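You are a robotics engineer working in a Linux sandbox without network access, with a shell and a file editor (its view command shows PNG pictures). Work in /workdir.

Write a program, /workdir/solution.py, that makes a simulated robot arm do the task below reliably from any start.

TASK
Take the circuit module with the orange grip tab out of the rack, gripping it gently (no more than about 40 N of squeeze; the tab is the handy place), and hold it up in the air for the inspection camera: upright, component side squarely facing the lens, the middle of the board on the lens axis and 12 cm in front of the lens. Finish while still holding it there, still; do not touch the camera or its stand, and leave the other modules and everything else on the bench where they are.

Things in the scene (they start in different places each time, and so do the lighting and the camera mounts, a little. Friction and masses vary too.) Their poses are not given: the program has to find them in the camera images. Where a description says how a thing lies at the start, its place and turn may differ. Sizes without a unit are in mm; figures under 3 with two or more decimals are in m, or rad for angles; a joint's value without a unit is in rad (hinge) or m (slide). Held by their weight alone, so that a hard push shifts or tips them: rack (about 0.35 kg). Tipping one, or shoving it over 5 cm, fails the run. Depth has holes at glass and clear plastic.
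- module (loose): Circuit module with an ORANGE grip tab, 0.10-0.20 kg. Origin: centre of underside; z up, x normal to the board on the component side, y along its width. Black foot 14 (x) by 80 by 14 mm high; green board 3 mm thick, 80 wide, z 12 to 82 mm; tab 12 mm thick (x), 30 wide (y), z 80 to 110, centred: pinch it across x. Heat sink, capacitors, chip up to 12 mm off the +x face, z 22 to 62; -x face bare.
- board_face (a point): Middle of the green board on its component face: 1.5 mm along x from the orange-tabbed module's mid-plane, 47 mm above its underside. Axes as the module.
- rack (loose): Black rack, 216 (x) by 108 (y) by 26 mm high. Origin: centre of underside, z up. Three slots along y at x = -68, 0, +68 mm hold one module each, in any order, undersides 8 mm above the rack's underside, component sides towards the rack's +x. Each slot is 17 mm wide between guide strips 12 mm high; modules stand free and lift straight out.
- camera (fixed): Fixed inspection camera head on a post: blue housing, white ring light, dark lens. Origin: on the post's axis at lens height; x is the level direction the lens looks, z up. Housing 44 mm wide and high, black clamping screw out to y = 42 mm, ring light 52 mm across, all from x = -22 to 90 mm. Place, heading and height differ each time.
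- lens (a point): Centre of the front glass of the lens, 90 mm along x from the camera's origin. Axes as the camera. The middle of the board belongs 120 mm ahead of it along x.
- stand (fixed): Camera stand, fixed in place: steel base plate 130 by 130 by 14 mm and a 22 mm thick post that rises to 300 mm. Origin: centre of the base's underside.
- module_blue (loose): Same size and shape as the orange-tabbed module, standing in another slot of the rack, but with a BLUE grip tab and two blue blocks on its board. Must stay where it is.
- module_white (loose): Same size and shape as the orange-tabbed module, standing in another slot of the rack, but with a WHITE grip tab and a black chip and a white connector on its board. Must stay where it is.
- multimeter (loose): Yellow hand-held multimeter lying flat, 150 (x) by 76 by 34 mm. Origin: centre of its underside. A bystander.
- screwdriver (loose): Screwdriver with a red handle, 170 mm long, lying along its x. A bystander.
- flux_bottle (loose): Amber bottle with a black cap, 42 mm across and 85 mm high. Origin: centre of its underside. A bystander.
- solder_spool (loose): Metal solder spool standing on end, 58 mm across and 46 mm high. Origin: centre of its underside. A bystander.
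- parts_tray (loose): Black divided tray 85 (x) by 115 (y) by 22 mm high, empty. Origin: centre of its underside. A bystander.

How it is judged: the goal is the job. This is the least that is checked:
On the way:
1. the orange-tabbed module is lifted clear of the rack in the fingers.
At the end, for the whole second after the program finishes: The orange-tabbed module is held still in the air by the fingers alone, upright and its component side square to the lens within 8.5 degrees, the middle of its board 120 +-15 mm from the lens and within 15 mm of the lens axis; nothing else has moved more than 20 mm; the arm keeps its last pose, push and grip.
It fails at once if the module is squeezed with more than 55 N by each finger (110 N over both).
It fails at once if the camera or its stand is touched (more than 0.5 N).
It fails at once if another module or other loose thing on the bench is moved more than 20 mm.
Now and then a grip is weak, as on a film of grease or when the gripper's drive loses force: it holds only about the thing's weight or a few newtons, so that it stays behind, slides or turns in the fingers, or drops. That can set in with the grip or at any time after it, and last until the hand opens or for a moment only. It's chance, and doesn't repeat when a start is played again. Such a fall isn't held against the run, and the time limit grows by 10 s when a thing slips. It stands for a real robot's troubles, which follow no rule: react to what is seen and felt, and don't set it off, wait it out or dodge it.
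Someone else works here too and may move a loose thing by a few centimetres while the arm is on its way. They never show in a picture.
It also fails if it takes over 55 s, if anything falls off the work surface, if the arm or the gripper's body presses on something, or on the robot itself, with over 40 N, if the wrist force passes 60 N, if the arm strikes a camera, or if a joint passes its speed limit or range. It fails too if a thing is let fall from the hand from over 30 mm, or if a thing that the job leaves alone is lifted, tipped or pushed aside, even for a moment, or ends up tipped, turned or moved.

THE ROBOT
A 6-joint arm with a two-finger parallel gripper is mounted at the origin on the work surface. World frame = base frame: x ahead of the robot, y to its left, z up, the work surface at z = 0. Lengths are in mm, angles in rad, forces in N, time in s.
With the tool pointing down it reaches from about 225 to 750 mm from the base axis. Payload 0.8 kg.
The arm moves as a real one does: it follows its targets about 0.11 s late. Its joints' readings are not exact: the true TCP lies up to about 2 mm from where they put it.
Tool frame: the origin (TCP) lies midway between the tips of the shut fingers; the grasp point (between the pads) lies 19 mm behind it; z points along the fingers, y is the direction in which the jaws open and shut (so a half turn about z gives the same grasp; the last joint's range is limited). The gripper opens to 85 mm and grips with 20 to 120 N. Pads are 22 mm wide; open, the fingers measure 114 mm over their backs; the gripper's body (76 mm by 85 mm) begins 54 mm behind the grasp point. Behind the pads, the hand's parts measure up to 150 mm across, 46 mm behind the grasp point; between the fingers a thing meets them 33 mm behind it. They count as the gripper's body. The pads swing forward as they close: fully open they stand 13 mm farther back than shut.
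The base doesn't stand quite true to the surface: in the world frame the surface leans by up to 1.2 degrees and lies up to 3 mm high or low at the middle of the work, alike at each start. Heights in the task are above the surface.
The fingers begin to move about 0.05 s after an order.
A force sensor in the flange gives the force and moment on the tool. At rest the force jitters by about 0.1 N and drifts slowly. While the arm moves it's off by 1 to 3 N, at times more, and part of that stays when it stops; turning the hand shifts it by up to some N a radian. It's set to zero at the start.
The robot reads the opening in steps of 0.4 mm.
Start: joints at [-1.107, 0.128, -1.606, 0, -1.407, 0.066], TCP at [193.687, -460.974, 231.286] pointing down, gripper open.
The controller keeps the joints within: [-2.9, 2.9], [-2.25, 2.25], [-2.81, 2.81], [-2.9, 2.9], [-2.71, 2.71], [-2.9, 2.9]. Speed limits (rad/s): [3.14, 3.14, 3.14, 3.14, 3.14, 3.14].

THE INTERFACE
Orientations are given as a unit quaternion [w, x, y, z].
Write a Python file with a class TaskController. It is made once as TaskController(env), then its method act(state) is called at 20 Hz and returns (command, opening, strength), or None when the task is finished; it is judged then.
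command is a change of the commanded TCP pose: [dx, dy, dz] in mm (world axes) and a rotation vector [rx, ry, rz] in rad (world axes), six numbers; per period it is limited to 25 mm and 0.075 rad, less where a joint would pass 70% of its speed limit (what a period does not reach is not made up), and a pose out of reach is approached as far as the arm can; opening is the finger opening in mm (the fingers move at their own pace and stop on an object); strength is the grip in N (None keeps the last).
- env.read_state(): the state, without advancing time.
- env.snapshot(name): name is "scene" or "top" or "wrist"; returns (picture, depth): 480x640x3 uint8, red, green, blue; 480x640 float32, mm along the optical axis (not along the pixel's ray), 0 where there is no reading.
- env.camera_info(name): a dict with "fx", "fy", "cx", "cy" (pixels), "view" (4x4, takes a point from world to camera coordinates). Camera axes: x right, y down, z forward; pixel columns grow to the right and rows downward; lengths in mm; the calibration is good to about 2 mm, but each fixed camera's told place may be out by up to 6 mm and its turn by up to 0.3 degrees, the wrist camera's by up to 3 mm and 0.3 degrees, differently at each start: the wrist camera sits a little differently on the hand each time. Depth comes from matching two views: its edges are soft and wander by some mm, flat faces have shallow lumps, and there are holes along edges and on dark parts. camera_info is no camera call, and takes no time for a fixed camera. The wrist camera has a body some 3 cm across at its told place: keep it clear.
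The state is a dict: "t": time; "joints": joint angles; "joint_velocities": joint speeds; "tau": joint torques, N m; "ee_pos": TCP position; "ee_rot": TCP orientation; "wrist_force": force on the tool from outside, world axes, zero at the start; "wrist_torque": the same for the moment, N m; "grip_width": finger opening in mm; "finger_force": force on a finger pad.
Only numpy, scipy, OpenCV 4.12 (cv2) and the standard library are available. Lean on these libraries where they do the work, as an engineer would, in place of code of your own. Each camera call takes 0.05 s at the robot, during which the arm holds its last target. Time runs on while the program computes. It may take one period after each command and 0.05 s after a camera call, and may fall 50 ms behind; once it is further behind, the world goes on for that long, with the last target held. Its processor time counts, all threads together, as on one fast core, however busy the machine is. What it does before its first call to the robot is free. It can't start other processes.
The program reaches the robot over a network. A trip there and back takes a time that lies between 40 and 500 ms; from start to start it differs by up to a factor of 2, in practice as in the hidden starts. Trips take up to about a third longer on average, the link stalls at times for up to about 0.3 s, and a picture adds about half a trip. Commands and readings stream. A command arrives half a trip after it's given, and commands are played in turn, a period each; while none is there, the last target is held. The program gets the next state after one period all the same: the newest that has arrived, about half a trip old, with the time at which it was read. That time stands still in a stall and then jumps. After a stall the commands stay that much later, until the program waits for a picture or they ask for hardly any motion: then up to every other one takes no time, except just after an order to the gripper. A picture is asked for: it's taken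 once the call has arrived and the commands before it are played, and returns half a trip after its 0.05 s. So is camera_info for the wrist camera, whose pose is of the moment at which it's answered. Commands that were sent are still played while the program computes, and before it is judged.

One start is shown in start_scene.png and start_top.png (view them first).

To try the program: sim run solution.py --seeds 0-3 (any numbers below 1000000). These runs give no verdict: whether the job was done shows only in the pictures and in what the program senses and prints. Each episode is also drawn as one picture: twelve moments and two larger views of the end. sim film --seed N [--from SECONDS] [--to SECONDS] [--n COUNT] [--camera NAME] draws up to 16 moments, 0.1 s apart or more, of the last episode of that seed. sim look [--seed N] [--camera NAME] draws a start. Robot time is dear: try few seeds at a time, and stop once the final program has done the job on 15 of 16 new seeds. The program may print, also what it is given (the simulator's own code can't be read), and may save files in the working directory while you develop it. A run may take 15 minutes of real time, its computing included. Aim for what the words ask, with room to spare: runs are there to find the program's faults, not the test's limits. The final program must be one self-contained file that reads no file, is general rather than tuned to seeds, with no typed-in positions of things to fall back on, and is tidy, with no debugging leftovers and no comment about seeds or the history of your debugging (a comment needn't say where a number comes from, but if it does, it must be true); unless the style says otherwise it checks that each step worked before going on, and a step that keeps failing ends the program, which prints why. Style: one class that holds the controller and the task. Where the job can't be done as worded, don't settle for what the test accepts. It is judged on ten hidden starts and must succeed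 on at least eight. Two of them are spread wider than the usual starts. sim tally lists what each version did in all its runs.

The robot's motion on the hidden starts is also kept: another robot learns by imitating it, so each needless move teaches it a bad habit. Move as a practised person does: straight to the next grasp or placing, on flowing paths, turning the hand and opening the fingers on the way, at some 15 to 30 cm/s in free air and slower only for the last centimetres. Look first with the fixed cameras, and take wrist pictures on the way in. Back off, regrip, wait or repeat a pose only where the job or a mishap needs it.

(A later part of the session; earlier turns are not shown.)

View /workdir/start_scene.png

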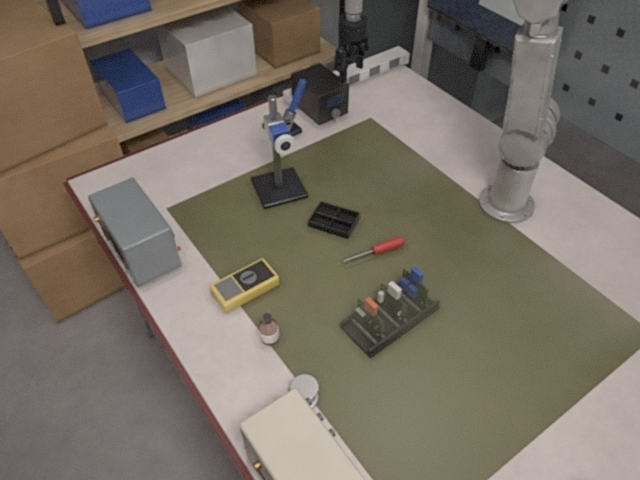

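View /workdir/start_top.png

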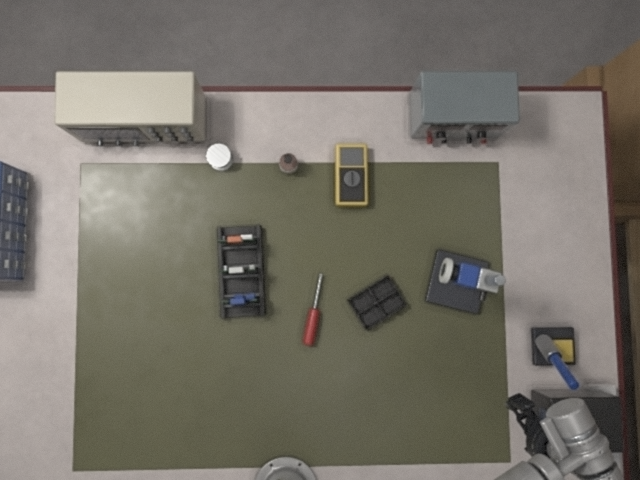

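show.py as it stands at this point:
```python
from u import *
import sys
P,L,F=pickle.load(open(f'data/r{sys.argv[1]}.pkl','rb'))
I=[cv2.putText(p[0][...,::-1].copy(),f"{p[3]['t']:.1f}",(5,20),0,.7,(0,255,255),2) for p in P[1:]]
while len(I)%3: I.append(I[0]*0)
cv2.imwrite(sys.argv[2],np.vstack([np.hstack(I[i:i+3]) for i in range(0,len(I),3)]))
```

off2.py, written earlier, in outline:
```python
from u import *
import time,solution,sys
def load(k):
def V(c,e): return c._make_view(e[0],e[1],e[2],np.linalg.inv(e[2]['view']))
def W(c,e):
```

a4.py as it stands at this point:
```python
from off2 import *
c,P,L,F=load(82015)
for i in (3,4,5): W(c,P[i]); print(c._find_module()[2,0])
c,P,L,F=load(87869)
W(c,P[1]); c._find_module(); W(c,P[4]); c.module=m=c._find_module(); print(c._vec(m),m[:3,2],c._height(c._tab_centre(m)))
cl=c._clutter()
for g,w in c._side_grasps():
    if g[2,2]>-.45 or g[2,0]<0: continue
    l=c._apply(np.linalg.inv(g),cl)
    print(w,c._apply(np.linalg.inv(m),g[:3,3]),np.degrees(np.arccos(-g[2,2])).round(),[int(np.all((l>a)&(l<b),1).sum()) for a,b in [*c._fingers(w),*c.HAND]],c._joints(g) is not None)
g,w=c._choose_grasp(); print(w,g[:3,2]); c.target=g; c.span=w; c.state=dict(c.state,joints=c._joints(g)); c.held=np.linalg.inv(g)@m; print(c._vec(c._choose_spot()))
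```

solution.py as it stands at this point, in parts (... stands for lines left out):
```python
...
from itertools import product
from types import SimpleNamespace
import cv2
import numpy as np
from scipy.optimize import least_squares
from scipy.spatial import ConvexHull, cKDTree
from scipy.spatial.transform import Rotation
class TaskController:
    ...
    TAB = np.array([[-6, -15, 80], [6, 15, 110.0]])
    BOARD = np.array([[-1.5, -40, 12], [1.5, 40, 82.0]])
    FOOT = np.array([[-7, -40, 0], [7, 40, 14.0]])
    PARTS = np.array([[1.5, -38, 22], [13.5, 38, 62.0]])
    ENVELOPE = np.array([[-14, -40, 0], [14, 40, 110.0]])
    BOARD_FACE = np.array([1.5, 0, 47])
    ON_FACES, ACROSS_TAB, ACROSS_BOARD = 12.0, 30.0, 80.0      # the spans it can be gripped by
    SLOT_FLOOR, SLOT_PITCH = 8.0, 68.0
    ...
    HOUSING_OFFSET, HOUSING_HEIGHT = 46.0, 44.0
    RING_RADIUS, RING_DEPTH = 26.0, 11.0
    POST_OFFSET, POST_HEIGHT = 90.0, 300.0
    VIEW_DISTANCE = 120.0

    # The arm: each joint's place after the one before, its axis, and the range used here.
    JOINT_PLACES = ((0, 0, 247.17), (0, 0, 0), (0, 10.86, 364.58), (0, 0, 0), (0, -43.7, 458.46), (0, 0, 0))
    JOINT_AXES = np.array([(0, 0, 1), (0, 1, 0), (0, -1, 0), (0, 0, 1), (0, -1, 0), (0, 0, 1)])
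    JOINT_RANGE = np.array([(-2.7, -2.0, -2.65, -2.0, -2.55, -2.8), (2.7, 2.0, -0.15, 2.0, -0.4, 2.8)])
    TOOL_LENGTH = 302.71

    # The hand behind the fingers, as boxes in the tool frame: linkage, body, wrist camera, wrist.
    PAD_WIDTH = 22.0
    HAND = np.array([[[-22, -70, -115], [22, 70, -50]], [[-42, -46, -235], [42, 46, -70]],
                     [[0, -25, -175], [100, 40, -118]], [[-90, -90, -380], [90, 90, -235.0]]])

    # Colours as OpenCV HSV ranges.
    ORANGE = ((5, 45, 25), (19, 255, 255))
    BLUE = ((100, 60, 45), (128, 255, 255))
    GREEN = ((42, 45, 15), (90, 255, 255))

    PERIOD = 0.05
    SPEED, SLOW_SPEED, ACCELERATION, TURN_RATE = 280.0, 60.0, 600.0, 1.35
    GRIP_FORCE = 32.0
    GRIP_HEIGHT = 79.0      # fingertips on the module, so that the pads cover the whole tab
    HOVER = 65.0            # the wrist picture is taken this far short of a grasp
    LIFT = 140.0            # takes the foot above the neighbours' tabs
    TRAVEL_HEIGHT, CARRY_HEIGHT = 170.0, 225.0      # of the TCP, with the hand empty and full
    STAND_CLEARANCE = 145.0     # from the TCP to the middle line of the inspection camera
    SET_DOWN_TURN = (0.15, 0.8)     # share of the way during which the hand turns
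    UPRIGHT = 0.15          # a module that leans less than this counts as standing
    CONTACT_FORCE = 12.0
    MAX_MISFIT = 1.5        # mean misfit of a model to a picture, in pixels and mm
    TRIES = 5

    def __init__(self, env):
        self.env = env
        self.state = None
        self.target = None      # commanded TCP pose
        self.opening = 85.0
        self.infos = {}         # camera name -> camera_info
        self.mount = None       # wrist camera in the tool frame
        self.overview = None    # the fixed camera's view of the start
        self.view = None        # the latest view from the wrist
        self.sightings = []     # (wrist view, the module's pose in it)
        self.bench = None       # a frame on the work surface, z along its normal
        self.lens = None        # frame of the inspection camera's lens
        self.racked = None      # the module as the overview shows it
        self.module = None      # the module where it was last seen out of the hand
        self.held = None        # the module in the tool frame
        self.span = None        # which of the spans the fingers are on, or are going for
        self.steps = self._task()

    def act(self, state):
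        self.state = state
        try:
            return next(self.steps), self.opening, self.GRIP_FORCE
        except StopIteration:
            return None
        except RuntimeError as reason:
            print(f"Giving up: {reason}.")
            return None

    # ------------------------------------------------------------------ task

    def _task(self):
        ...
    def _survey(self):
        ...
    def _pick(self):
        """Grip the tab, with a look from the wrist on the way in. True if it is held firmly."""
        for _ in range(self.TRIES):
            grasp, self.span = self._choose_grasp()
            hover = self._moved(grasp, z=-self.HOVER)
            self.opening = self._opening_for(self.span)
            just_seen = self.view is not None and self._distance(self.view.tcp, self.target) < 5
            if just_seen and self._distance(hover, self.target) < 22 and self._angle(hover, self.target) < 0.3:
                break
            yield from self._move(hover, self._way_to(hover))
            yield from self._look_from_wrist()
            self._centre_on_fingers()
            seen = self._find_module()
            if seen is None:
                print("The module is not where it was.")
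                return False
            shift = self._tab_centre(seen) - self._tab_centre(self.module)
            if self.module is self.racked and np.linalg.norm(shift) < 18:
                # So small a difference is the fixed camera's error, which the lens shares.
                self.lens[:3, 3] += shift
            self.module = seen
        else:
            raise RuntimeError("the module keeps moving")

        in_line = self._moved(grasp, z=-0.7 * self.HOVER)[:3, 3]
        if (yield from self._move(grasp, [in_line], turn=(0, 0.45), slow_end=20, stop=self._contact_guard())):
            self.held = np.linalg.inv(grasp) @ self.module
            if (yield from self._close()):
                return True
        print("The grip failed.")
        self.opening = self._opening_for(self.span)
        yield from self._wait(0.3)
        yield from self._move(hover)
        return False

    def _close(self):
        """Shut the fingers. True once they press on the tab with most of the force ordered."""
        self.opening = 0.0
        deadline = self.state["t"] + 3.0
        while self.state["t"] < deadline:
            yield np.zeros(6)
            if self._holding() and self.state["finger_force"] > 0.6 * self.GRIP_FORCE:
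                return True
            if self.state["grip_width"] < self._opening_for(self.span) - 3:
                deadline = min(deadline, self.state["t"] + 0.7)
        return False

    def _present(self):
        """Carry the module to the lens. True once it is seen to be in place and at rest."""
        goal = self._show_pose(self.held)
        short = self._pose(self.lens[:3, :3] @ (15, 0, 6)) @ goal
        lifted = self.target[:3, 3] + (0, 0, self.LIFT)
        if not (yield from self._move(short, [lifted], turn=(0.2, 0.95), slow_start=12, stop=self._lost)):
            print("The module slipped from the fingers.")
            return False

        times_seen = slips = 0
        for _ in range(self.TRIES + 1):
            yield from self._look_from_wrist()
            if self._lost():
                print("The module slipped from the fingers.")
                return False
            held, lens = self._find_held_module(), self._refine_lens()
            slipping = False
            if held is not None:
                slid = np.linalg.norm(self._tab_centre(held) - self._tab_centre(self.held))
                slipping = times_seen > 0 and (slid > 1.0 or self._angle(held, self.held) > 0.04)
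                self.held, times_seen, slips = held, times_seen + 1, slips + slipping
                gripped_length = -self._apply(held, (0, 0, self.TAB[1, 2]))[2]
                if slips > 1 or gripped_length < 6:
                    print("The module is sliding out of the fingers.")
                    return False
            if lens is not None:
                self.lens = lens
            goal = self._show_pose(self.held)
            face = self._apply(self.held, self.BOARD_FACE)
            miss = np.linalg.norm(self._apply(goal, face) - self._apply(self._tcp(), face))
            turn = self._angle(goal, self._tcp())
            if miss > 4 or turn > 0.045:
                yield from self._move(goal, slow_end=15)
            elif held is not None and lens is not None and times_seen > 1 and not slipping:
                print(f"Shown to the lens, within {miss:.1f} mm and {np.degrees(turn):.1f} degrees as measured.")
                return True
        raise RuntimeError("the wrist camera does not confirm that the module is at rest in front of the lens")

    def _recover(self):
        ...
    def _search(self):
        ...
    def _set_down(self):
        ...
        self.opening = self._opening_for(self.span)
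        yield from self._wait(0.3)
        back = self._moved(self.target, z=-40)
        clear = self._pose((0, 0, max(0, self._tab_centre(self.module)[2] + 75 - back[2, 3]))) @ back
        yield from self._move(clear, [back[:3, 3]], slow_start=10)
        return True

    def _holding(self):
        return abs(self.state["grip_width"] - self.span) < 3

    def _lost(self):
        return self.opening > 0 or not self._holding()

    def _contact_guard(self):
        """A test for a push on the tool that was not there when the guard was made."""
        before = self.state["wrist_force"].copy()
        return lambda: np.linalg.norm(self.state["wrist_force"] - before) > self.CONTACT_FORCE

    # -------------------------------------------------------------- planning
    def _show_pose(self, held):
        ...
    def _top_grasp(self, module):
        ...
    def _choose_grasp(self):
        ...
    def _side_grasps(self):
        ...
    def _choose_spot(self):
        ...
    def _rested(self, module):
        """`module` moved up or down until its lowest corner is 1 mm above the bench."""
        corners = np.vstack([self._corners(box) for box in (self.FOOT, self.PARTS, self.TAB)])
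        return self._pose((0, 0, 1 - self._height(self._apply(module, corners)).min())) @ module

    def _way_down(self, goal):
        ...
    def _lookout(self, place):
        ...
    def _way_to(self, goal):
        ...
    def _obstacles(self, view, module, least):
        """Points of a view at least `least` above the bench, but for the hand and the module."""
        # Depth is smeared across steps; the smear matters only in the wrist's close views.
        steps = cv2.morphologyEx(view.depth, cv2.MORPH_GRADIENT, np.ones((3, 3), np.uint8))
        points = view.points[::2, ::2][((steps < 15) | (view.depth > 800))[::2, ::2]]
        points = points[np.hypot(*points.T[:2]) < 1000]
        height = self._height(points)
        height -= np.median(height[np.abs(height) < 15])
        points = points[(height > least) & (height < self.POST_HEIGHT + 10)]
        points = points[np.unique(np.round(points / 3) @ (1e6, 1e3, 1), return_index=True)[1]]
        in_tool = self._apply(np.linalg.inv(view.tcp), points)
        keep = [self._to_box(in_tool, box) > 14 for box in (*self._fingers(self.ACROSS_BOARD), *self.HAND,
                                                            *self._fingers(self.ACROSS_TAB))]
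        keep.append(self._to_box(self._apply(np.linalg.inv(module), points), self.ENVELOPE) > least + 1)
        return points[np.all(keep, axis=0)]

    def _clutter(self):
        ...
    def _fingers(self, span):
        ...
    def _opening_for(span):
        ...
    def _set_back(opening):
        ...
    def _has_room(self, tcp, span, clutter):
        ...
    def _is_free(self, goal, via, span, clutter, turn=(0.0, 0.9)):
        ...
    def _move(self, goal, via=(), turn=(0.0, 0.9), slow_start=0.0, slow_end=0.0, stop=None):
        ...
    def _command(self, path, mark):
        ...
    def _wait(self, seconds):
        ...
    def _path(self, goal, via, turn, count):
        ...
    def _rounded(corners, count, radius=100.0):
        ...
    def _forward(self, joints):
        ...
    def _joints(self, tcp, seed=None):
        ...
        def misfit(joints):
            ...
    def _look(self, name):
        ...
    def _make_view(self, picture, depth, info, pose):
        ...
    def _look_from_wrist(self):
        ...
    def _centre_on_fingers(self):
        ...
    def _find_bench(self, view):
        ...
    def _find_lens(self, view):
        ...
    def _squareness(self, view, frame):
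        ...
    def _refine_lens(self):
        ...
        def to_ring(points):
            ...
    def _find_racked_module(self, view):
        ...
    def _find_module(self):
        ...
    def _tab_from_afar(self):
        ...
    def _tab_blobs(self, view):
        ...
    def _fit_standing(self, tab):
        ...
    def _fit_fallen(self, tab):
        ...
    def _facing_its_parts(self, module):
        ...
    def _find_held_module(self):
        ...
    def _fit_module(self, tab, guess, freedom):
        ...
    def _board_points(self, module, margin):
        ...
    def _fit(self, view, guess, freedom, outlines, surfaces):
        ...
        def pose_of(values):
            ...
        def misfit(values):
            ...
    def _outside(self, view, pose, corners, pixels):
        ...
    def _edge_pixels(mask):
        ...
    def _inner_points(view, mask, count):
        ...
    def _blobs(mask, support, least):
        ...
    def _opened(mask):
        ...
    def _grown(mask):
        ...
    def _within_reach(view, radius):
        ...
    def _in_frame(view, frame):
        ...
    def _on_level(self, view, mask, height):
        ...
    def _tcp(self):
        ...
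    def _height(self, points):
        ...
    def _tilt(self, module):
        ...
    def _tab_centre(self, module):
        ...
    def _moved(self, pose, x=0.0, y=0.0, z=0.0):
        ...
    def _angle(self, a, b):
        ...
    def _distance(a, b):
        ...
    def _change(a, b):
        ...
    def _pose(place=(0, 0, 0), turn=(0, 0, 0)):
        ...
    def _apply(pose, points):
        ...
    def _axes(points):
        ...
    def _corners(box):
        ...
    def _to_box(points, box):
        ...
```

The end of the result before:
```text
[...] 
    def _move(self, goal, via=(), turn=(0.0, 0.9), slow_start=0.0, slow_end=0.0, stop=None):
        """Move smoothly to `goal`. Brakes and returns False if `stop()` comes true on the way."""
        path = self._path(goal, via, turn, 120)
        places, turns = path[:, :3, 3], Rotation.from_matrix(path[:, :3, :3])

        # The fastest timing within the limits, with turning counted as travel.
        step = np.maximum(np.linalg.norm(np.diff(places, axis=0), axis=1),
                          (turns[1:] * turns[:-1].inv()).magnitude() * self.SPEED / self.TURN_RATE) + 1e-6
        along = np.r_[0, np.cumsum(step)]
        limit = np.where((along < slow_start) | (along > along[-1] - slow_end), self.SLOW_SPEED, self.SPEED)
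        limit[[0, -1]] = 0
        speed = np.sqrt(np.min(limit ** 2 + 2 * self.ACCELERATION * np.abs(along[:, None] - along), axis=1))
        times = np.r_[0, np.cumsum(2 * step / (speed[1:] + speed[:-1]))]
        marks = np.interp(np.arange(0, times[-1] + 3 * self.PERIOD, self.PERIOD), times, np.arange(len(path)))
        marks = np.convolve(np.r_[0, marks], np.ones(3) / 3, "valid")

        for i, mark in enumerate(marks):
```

```bash
cd /workdir; python3 - <<'E'
exec(open('ed.py').read())
between('        """Shut the fingers.',"    def _present",'''        """Shut the fingers. True once they press on the span with most of the force ordered."""
        self.opening = 0.0
        width, deadline = self.state["grip_width"], self.state["t"] + 3.0
        while self.state["t"] < deadline:
            yield np.zeros(6)
            if abs(self.state["grip_width"] - self.span) < 3 and self.state["finger_force"] > 0.6 * self.GRIP_FORCE:
                return True
            if self.state["grip_width"] < width - 1:
                width, deadline = self.state["grip_width"], self.state["t"] + 0.45
        return False

''')
between("    def _holding","    def _contact_guard",'''    def _hand_empty(self):
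        return self.opening > 0 or self.state["grip_width"] < self.span - 5

''')
rep("self._lost","self._hand_empty")
rep("""            if self.module is self.racked and np.linalg.norm(shift) < 18:
""","""            if np.linalg.norm(shift) > 18:
                print(f"The module has been moved by {np.linalg.norm(shift):.0f} mm.")
            elif self.module is self.racked:
""")
rep("    PAD_WIDTH = 22.0\n",""); rep("    TOOL_LENGTH = 302.71\n","    TOOL_LENGTH, PAD_WIDTH = 302.71, 22.0\n")
rep("Grip the tab, with a look","Grip the module, with a look")
between("    GRIP_FORCE =","    def __init__",'''    GRIP_FORCE, CONTACT_FORCE = 32.0, 12.0
    GRIP_HEIGHT = 79.0              # fingertips on the module, so that the pads cover the whole tab
    HOVER = 65.0                    # the wrist picture is taken this far short of a grasp
    LIFT = 140.0                    # takes the foot above the neighbours' tabs
    TRAVEL_HEIGHT = 170.0           # of the TCP with the hand empty
    CARRY_HEIGHT = 225.0            # of the TCP on the way to setting the module down
    STAND_CLEARANCE = 145.0         # from the TCP to the middle line of the inspection camera
    SET_DOWN_TURN = (0.15, 0.8)     # share of that way during which the hand turns
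    UPRIGHT = 0.15                  # a module that leans less than this counts as standing
    MAX_MISFIT = 1.5                # mean misfit of a model to a picture, in pixels and mm
    TRIES = 5

''')
rep("share of that way during which the hand turns","share of the way down during which the hand turns")
save()
E
cat > say.py <<'E'

_B1=TaskController
class TaskController(_B1):
    def _say(s,*a):
        np.set_printoptions(precision=2,suppress=True); print(round(s.state['t'],2),*a)
E
cat solution.py rec_tail.py say.py drop2.py > t_board.py; cat >> t_board.py <<'E'
PLAN=[(32,8,20)]
_B3=TaskController
class TaskController(_B3):
    put=0
    def _set_down(s):
        s.put+=1; return (yield from super()._set_down())
    def _side_grasps(s):
        G=super()._side_grasps()
        return G if s.put else [(g,w) for g,w in G if w==80 and g[2,2]<-.97]
E
sim run t_board.py --seeds 14-15
```

```text
seed 14: ran (14.01 s, 0.49 s of it while the program computed)
  peaks (forces smoothed over 0.04 s; joint_speed as a share of its limit): {'wrist_N': 3.03, 'joint_speed': 0.37}
  printed:
    0.7 grasp 12.0 [524.65  75.02  89.08] [-0.   -0.02 -1.  ] -0.02
    4.66 grasp 12.0 [529.71  67.23  85.92] [-0.   -0.02 -1.  ] -0.02
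    FORCED 32 8 20 8.0667
    The module slipped from the fingers.
    Giving up: the hand cannot get at the module.
    rec 74048 force max 35.6 end 0.0
seed 15: ran (42.96 s, 1.97 s of it while the program computed)
  peaks (forces smoothed over 0.04 s; joint_speed as a share of its limit): {'wrist_N': 23.48, 'joint_speed': 0.6}
  printed:
    0.59 grasp 12.0 [548.35 190.14  89.08] [-0.01 -0.01 -1.  ] -0.02
    4.67 grasp 12.0 [549.75 185.45  84.98] [-0.01 -0.01 -1.  ] -0.02
    FORCED 32 8 20 7.9667
    The module slipped from the fingers.
    12.5 grasp 80.0 [ 454.84 -119.89   -1.68] [-0.01 -0.01 -1.  ] 0.02
    15.03 grasp 80.0 [ 457.01 -120.2    -0.93] [ 0.01 -0.01 -1.  ] 0.01
    16.62 spot [384.64  51.61  17.84] [-0.74 -0.67  0.01]
    22.11 grasp 30.0 [318.67  -7.86  16.05] [ 0.52  0.46 -0.72] 0.7
    26.21 grasp 30.0 [317.77 -12.71  14.5 ] [ 0.51  0.47 -0.72] 0.69
    28.04 spot [382.82  47.43   1.85] [0.01 0.01 1.  ]
    33.49 grasp 12.0 [383.37  48.55  81.33] [-0.01 -0.01 -1.  ] 0.01
    36.07 grasp 12.0 [382.83  47.92  80.51] [-0.01 -0.01 -1.  ] 0.01
    Shown to the lens, within 0.5 mm and 0.4 degrees as measured.
    rec 47139 force max 43.2 end 35.3
seed 14 drawn, picture: /workdir/pics/film_23_14.png
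seed 15 drawn, picture: /workdir/pics/film_23_15.png
2 run
```

```bash
cd /workdir; python3 show.py 47139 m.png; python3 show.py 74048 m2.png; python3 -c "
from off2 import *
P,L,F=pickle.load(open('data/r47139.pkl','rb'))
for i,(s,T,o) in enumerate(L):
    if s['finger_force']>38 or (i and np.linalg.norm(s['wrist_force']-L[i-1][0]['wrist_force'])>5) or 16.1<s['t']<17.6: print(round(s['t'],2),s['ee_pos'],s['wrist_force'],round(s['grip_width'],1),round(s['finger_force'],1),o)
c,P,L,F=load(74048); W(c,P[-1]); c.module=c._find_module(); print(c._vec(c.module),c._choose_grasp())
" | awk 'NR<45||NR%8==0||/\[\[|^ \[|array/'
```

View /workdir/m.png

View /workdir/m2.png

```text
16.13 [ 457.06 -119.87   22.65] [ 0.39 -0.52  0.15] 85.1 0.0 0.0
16.25 [ 456.99 -120.13   14.31] [ 0.94 -0.18  0.32] 85.1 0.0 0.0
16.28 [ 457.11 -120.21   12.39] [ 0.49 -0.45  0.01] 85.1 0.0 0.0
16.33 [ 457.28 -120.32    9.54] [0.94 0.01 0.64] 85.1 0.0 0.0
16.42 [ 457.34 -120.43    4.82] [ 0.63 -0.1   0.39] 85.1 0.0 0.0
16.47 [ 457.2  -120.45    2.37] [ 1.28 -0.46  0.26] 85.1 0.0 0.0
16.52 [ 457.02 -120.46    0.62] [ 0.31 -0.36  0.07] 85.1 0.0 0.0
16.57 [ 456.92 -120.47   -0.27] [ 0.7  -0.74  0.33] 84.3 0.0 0.0
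16.62 [ 457.02 -120.47   -0.4 ] [-1.04  1.52  6.93] 78.8 42.2 0.0
16.71 [ 457.06 -120.51   -0.36] [-0.57  0.09  8.91] 78.8 41.3 0.0
16.76 [ 457.06 -120.51   -0.36] [-0.51 -0.3   8.58] 78.8 41.3 0.0
16.81 [ 457.06 -120.51   -0.36] [-0.63  0.03  8.63] 78.8 41.3 0.0
16.88 [ 457.06 -120.51   -0.36] [-0.27 -0.12  8.19] 78.8 41.3 0.0
16.93 [ 457.07 -120.51   -0.35] [-0.2  -0.11  8.85] 78.8 41.3 0.0
16.98 [ 457.06 -120.51   -0.35] [-0.21 -0.29  8.43] 78.8 41.3 0.0
17.03 [ 457.07 -120.53   -0.26] [-0.89 -1.    6.53] 78.8 41.1 0.0
17.07 [ 457.11 -120.57   -0.04] [ 0.28 -1.31  3.07] 78.8 40.7 0.0
17.12 [ 457.   -120.55    0.44] [ 0.67 -0.7  -1.01] 78.8 40.3 0.0
17.18 [ 456.51 -120.47    1.46] [ 0.68 -0.44 -1.42] 78.8 40.3 0.0
17.23 [ 455.94 -120.39    3.11] [ 0.32 -0.6  -1.39] 78.8 40.3 0.0
17.28 [ 456.   -120.4     5.38] [ 0.63 -0.17 -3.03] 78.8 39.4 0.0
17.33 [ 456.22 -120.4     7.69] [ 0.1  -0.96 -1.71] 78.8 39.6 0.0
17.38 [ 456.31 -120.42   10.15] [-0.06 -1.29 -1.12] 78.8 39.6 0.0
17.4 [ 456.35 -120.44   11.88] [-0.19 -1.11 -1.28] 78.8 39.6 0.0
17.45 [ 456.45 -120.46   15.93] [ 0.01 -0.79 -1.53] 78.8 39.6 0.0
17.52 [ 456.53 -120.47   24.04] [ 0.79 -0.99 -2.48] 78.8 39.6 0.0
17.57 [ 456.55 -120.47   31.16] [ 0.87 -1.15 -2.35] 78.8 39.6 0.0
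17.59 [ 456.56 -120.47   33.85] [ 0.98 -1.24 -1.69] 78.8 39.6 0.0
17.6 [ 456.57 -120.47   35.25] [ 0.54 -1.2  -0.9 ] 78.8 39.6 0.0
17.65 [ 456.61 -120.48   44.51] [ 0.3  -0.27 -1.75] 78.8 39.6 0.0
17.7 [ 456.63 -120.48   55.22] [ 0.87 -0.08 -1.7 ] 78.8 39.6 0.0
17.82 [ 456.86 -120.51   87.34] [ 0.21 -1.53 -1.77] 78.8 39.6 0.0
17.88 [ 457.03 -120.53  101.34] [-0.35 -0.22 -1.1 ] 78.8 39.6 0.0
17.93 [ 457.15 -120.53  115.46] [ 0.23 -0.57 -0.94] 78.8 39.6 0.0
17.98 [ 457.05 -120.49  129.54] [ 0.11 -0.93  0.36] 78.8 39.6 0.0
18.02 [ 456.59 -119.92  143.51] [ 0.87 -0.98 -0.41] 78.8 39.6 0.0
18.07 [ 455.85 -118.63  155.02] [ 0.63 -0.89 -0.61] 78.8 39.6 0.0
18.12 [ 454.4  -115.85  168.54] [ 0.69 -2.13 -0.79] 78.8 39.6 0.0
18.16 [ 452.63 -112.32  179.38] [ 0.65 -2.21 -1.76] 78.8 39.6 0.0
18.21 [ 449.76 -106.44  191.55] [ 1.32 -2.13 -1.73] 78.8 39.6 0.0
18.26 [446.01 -98.68 202.3 ] [ 1.1  -2.85 -1.87] 78.8 39.6 0.0
18.28 [443.95 -94.14 207.16] [ 0.82 -1.16 -1.12] 78.8 39.6 0.0
18.33 [439.43 -83.94 215.45] [ 0.94 -2.25 -0.67] 78.8 39.6 0.0
18.43 [428.13 -60.44 224.9 ] [ 2.06 -2.34 -0.75] 78.8 39.6 0.0
18.63 [402.89 -10.6  222.73] [ 0.69 -0.23  0.06] 78.8 39.6 0.0
19.03 [376.92  42.45 139.94] [ 0.28 -1.39 -1.28] 78.8 39.6 0.0
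19.43 [376.61  43.26  50.11] [ 0.93 -1.45 -0.92] 78.8 39.6 0.0
20.4 [375.72  43.04  24.42] [ 1.28 -1.09 -0.36] 78.8 39.6 0.0
20.81 [374.45  40.85   6.77] [ 1.   -1.05  0.51] 78.8 39.6 0.0
21.13 [376.62  41.42  -3.58] [-1.96  2.61 24.03] 78.8 43.2 85.0
Traceback (most recent call last):
  File "<string>", line 6, in <module>
    c,P,L,F=load(74048); W(c,P[-1]); c.module=c._find_module(); print(c._vec(c.module),c._choose_grasp())
                                                                                       ~~~~~~~~~~~~~~~^^
  File "/workdir/solution.py", line 297, in _choose_grasp
    raise RuntimeError("the hand cannot get at the module")
RuntimeError: the hand cannot get at the module
```

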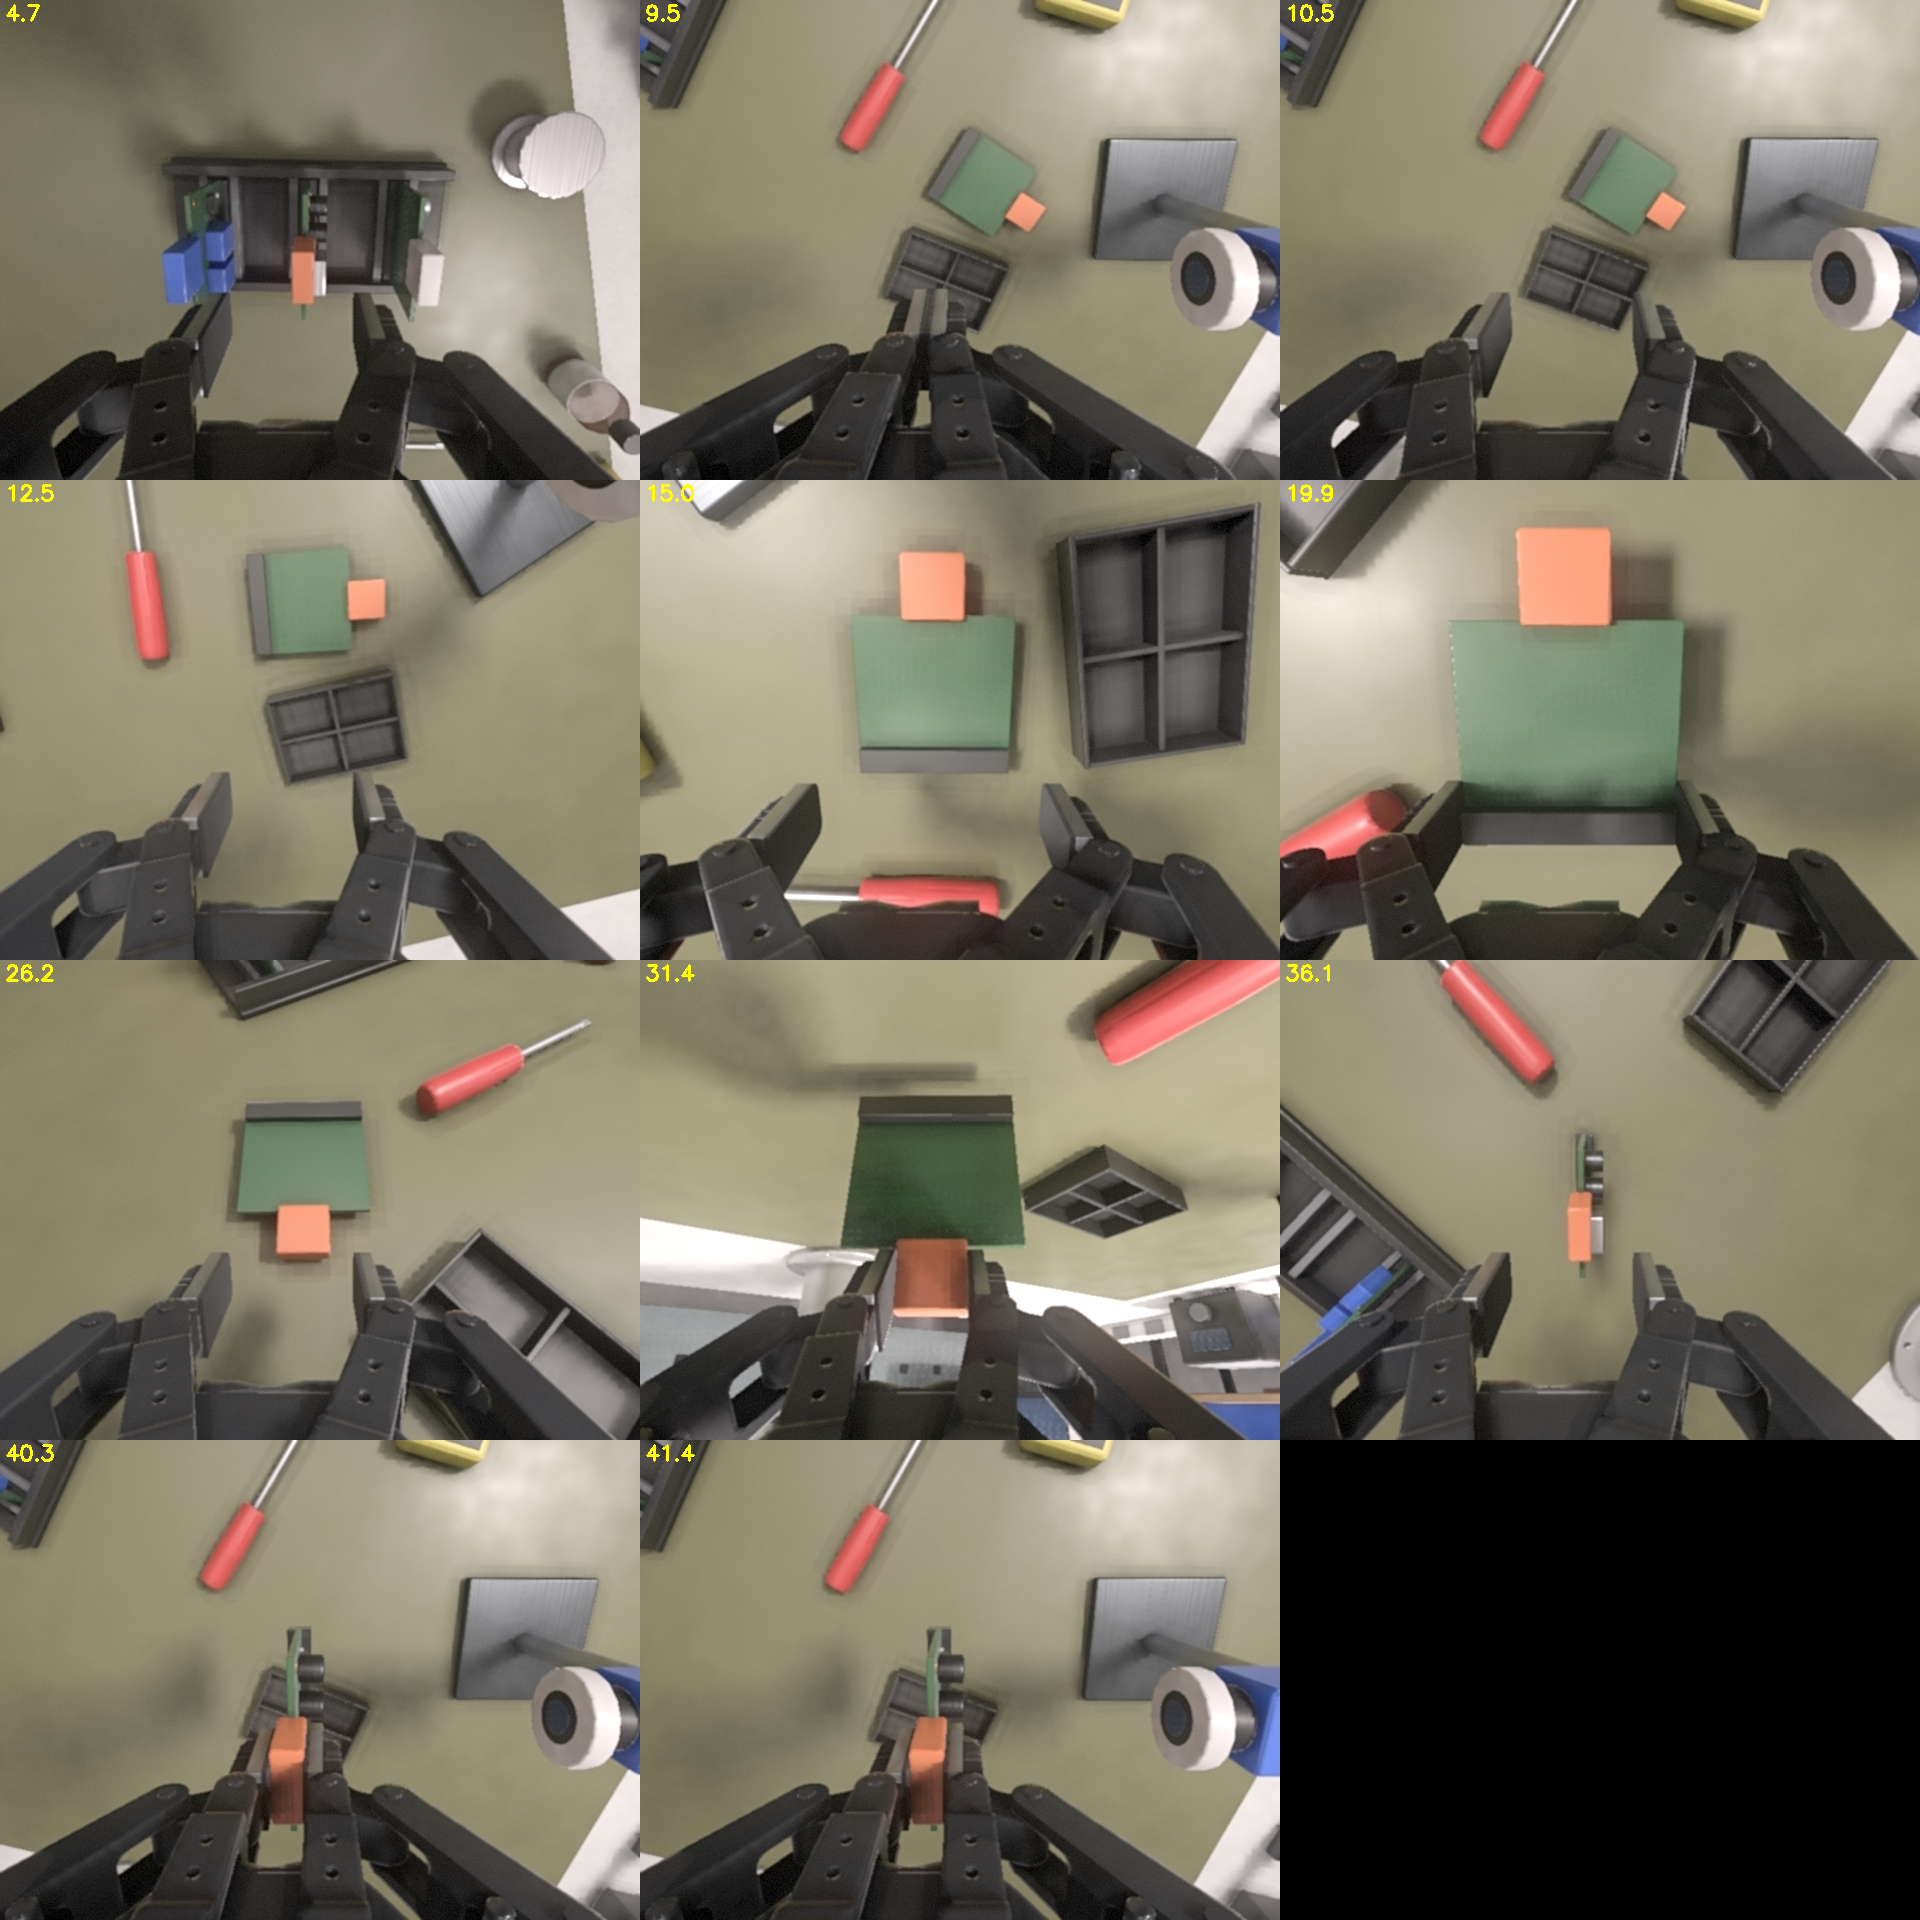

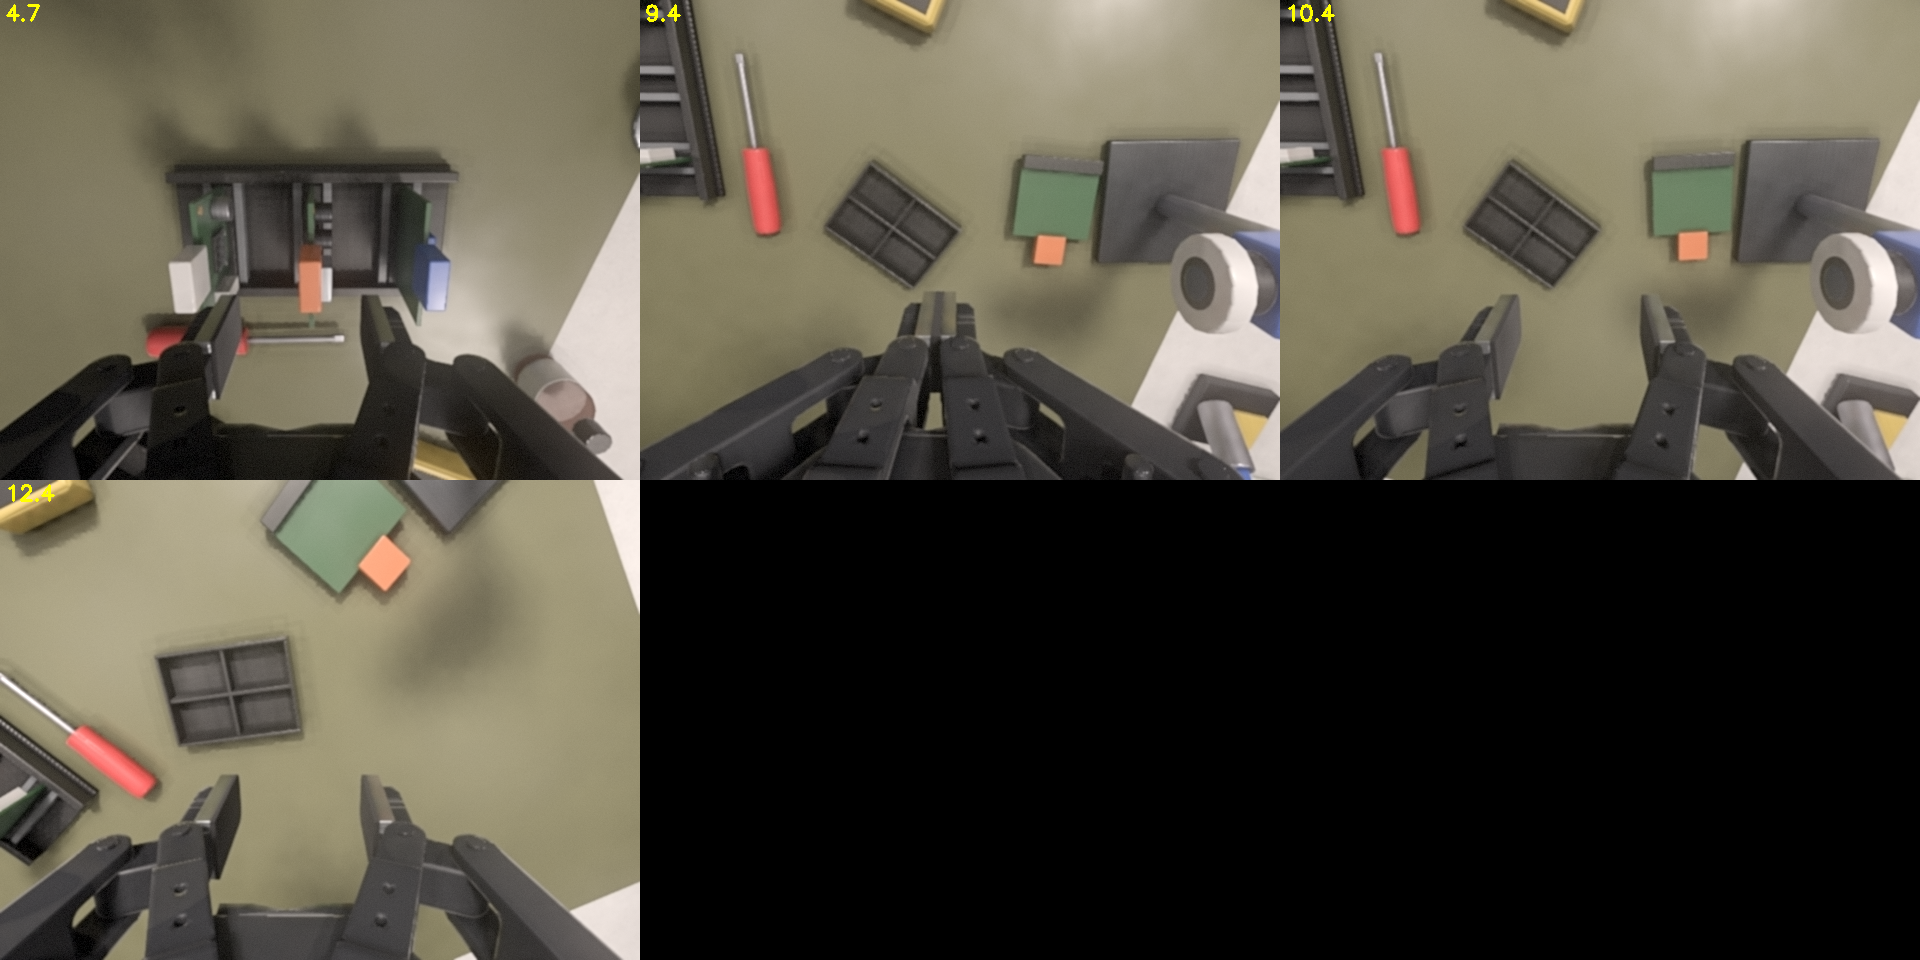

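```bash
cd /workdir; cat > a4.py <<'E'
from off2 import *
c,P,L,F=load(74048); W(c,P[1]); c._find_module(); W(c,P[-2]); c._find_module(); W(c,P[-1]); m=c.module=c._find_module(); print(c._apply(np.linalg.inv(c.lens),c._tab_centre(m)),c._vec(c.lens),c._vec(m))
cl=c._clutter()
cnt=lambda g,w:[int(np.all(((l:=c._apply(np.linalg.inv(g),cl))>a)&(l<b),1).sum()) for a,b in [*c._fingers(w),*c.HAND]]
for g,w in c._side_grasps():
    if g[2,2]>-.3 or w>40: continue
    h=c._moved(g,z=-65)
    print(w,c._apply(np.linalg.inv(m),g[:3,3]),np.degrees(np.arccos(-g[2,2])).round(),g[2,0].round(1),cnt(g,w),cnt(h,w),c._joints(g),c._joints(h) is not None and [int(c._has_room(p,w,cl)) for p in c._path(h,c._way_to(h),(0,.9),13)])
E
python3 a4.py | head -24
```

```text
[  20.92   43.66 -197.1 ] [ 524.94 -362.58  217.2    -0.46    1.08  105.07] [ 566.74 -327.56   19.87  117.1    17.94 -117.27]
30.0 [ 0.63  0.02 88.87] 45.0 0.7 [0, 0, 0, 0, 0, 3] [0, 0, 0, 0, 0, 5] [-0.96  0.52 -1.76  1.04 -0.9  -1.98] [1, 1, 1, 1, 1, 1, 1, 1, 1, 1, 0, 0, 0]
30.0 [ 2.99  0.02 87.24] 30.0 0.5 [0, 0, 0, 0, 29, 0] [0, 0, 0, 0, 0, 0] [-0.82  0.48 -1.72  0.66 -0.81 -1.57] [1, 1, 1, 1, 1, 1, 1, 1, 1, 1, 1, 1, 1]
30.0 [ 0.63  0.02 93.87] 45.0 0.7 [0, 0, 0, 0, 0, 6] [0, 0, 0, 0, 0, 6] [-0.97  0.52 -1.77  1.04 -0.9  -1.99] [1, 1, 1, 1, 1, 1, 1, 1, 1, 0, 0, 0, 0]
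30.0 [ 0.63  0.02 82.87] 45.0 0.7 [0, 0, 0, 0, 0, 3] [0, 0, 0, 0, 0, 5] [-0.95  0.52 -1.76  1.04 -0.89 -1.98] [1, 1, 1, 1, 1, 1, 1, 1, 1, 1, 0, 0, 0]
30.0 [ 0.63  0.02 88.87] 45.0 -0.7 [0, 0, 0, 0, 0, 3] [0, 0, 0, 0, 0, 5] [-0.96  0.52 -1.76  1.04 -0.9   1.16] [1, 1, 1, 1, 1, 1, 1, 1, 1, 1, 0, 0, 0]
30.0 [ 2.99  0.02 92.24] 30.0 0.5 [0, 0, 0, 0, 25, 0] [0, 0, 0, 0, 0, 0] [-0.83  0.47 -1.73  0.66 -0.82 -1.58] [1, 1, 1, 1, 1, 1, 1, 1, 1, 1, 1, 1, 1]
30.0 [ 0.63  0.02 98.87] 45.0 0.7 [0, 0, 0, 0, 0, 6] [0, 0, 0, 0, 0, 6] [-0.98  0.52 -1.77  1.03 -0.91 -2.  ] [1, 1, 1, 1, 1, 1, 1, 1, 1, 0, 0, 0, 0]
30.0 [ 2.99  0.02 81.24] 30.0 0.5 [0, 0, 0, 0, 38, 0] [0, 0, 0, 0, 3, 0] [-0.81  0.48 -1.71  0.66 -0.81 -1.56] [1, 1, 1, 1, 1, 1, 1, 1, 1, 1, 0, 1, 1]
30.0 [-1.24  0.02 91.05] 60.0 0.9 [0, 0, 0, 0, 0, 9] [0, 0, 0, 0, 0, 10] [-1.08  0.63 -1.77  1.31 -1.08 -2.3 ] [1, 1, 1, 1, 1, 1, 1, 1, 0, 0, 0, 0, 0]
30.0 [ 2.99  0.02 87.24] 30.0 -0.5 [0, 0, 0, 0, 0, 0] [0, 0, 0, 0, 0, 0] [-0.82  0.48 -1.72  0.66 -0.81  1.57] [1, 1, 1, 1, 1, 1, 0, 0, 1, 1, 1, 1, 1]
30.0 [ 0.63  0.02 93.87] 45.0 -0.7 [0, 0, 0, 0, 0, 6] [0, 0, 0, 0, 0, 6] [-0.97  0.52 -1.77  1.04 -0.9   1.15] [1, 1, 1, 1, 1, 1, 1, 1, 1, 1, 0, 0, 0]
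30.0 [ 2.99  0.02 97.24] 30.0 0.5 [0, 0, 0, 0, 16, 0] [0, 0, 0, 0, 0, 0] [-0.84  0.47 -1.73  0.66 -0.82 -1.59] [1, 1, 1, 1, 1, 1, 1, 1, 1, 1, 1, 1, 1]
30.0 [ 0.63  0.02 82.87] 45.0 -0.7 [0, 0, 0, 0, 0, 3] [0, 0, 0, 0, 0, 5] [-0.95  0.52 -1.76  1.04 -0.89  1.17] [1, 1, 1, 1, 1, 1, 1, 1, 1, 1, 0, 0, 0]
30.0 [ 5.7   0.02 86.28] 15.0 0.3 [0, 0, 1, 10, 111, 8] [0, 0, 0, 10, 326, 0] [-0.68  0.51 -1.64  0.28 -0.86 -1.17] [1, 1, 1, 1, 1, 1, 1, 0, 0, 0, 0, 0, 0]
30.0 [-1.24  0.02 96.05] 60.0 0.9 [0, 0, 0, 0, 0, 9] [0, 0, 0, 0, 0, 10] [-1.09  0.63 -1.77  1.31 -1.08 -2.31] [1, 1, 1, 1, 1, 1, 1, 1, 0, 0, 0, 0, 0]
30.0 [ 2.99  0.02 92.24] 30.0 -0.5 [0, 0, 0, 0, 0, 0] [0, 0, 0, 0, 0, 0] [-0.83  0.47 -1.73  0.66 -0.82  1.56] [1, 1, 1, 1, 1, 1, 0, 0, 1, 1, 1, 1, 1]
30.0 [ 0.63  0.02 98.87] 45.0 -0.7 [0, 0, 0, 0, 0, 6] [0, 0, 0, 0, 0, 6] [-0.98  0.52 -1.77  1.03 -0.91  1.15] [1, 1, 1, 1, 1, 1, 1, 1, 1, 1, 0, 0, 0]
30.0 [-1.24  0.02 85.05] 60.0 0.9 [0, 0, 0, 0, 0, 9] [0, 0, 0, 0, 0, 10] [-1.07  0.63 -1.77  1.32 -1.07 -2.3 ] [1, 1, 1, 1, 1, 1, 1, 1, 0, 0, 0, 0, 0]
30.0 [ 2.99  0.02 81.24] 30.0 -0.5 [0, 0, 0, 0, 0, 0] [0, 0, 0, 0, 0, 0] [-0.81  0.48 -1.71  0.66 -0.81  1.58] [1, 1, 1, 1, 1, 1, 0, 0, 1, 1, 1, 1, 1]
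30.0 [-1.24  0.02 91.05] 60.0 -0.9 [0, 0, 0, 0, 1, 9] [0, 0, 0, 0, 0, 10] [-1.08  0.63 -1.77  1.31 -1.08  0.84] [1, 1, 1, 1, 1, 1, 1, 1, 0, 0, 0, 0, 0]
30.0 [ 5.7   0.02 91.28] 15.0 0.3 [0, 0, 0, 3, 106, 3] [0, 0, 0, 3, 267, 0] [-0.69  0.5  -1.65  0.28 -0.86 -1.18] [1, 1, 1, 1, 1, 1, 1, 1, 0, 0, 0, 0, 0]
30.0 [ -1.24   0.02 101.05] 60.0 0.9 [0, 0, 0, 0, 0, 8] [0, 0, 0, 0, 0, 9] [-1.1   0.63 -1.78  1.3  -1.09 -2.31] [1, 1, 1, 1, 1, 1, 1, 1, 0, 0, 0, 0, 0]
30.0 [ 2.99  0.02 97.24] 30.0 -0.5 [0, 0, 0, 0, 0, 0] [0, 0, 0, 0, 0, 0] [-0.84  0.47 -1.73  0.66 -0.82  1.55] [1, 1, 1, 1, 1, 1, 0, 1, 1, 1, 1, 1, 1]
```

```bash
cd /workdir; cat > a13.py <<'E'
from off2 import *
c,P,L,F=load(74048); W(c,P[1]); c._find_module(); W(c,P[-2]); c._find_module(); W(c,P[-1]); m=c.module=c._find_module()
cl=c._clutter(); g=c._moved(c._side_grasps()[0][0],z=-65)
g=c._moved([x for x,w in c._side_grasps() if x[2,2]<-.3][0],z=-65); l=c._apply(np.linalg.inv(g),cl); print(cl[np.all((l>c.HAND[3,0])&(l<c.HAND[3,1]),1)])
try:
    g,c.span=c._choose_grasp(); print(c.span,g[:3,2]); c.target=g; c.state=dict(c.state,joints=c._joints(g)); c.held=np.linalg.inv(g)@m; print(c._vec(c._choose_spot()))
except RuntimeError as e: print(e)
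E
python3 a13.py
python3 - <<'E'
exec(open('ed.py').read())
between("        # Depth is smeared across steps","        points = points[np.hypot(*points.T[:2]) < 1000]",'''        # Depth is smeared across steps, which matters in close views and round the arm in far ones.
        steps = cv2.morphologyEx(view.depth, cv2.MORPH_GRADIENT, np.ones((3, 3), np.uint8))
        arm = cv2.dilate((view.points[..., 2] > self.POST_HEIGHT + 20).astype(np.uint8), np.ones((17, 17), np.uint8))
        points = view.points[::2, ::2][np.where(view.depth > 800, arm == 0, steps < 15)[::2, ::2]]
''')
rep("            return next(self.steps), self.opening, self.GRIP_FORCE\n","""            command = next(self.steps)
""")
rep("""            print(f"Giving up: {reason}.")
            return None
""","""            print(f"Giving up: {reason}.")
            return None
        # Wide open, the fingers squeeze harder for the same order.
        return command, self.opening, self.GRIP_FORCE * (0.85 if self.span == self.ACROSS_BOARD else 1.0)
""")
rep("until its lowest corner is 1 mm above the bench.","until its lowest corner is just above the bench.")
rep("        return self._pose((0, 0, 1 - self._height(","        gap = 1.0 if self._tilt(module) < self.UPRIGHT else 3.0\n        return self._pose((0, 0, gap - self._height(")
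save()
E
python3 a13.py; awk 'length>120{print FNR}' solution.py
```

```text
[[ 204.54 -459.25  217.12]
 [ 232.02 -513.86  248.83]
 [ 230.3  -494.05  276.43]
 [ 235.4  -495.23  282.56]
 [ 242.2  -475.86  245.98]]
the hand cannot get at the module
[]
30.0 [ 0.67  0.21 -0.71]
[ 566.68 -207.81    5.62   -0.89    0.51   30.  ]
```

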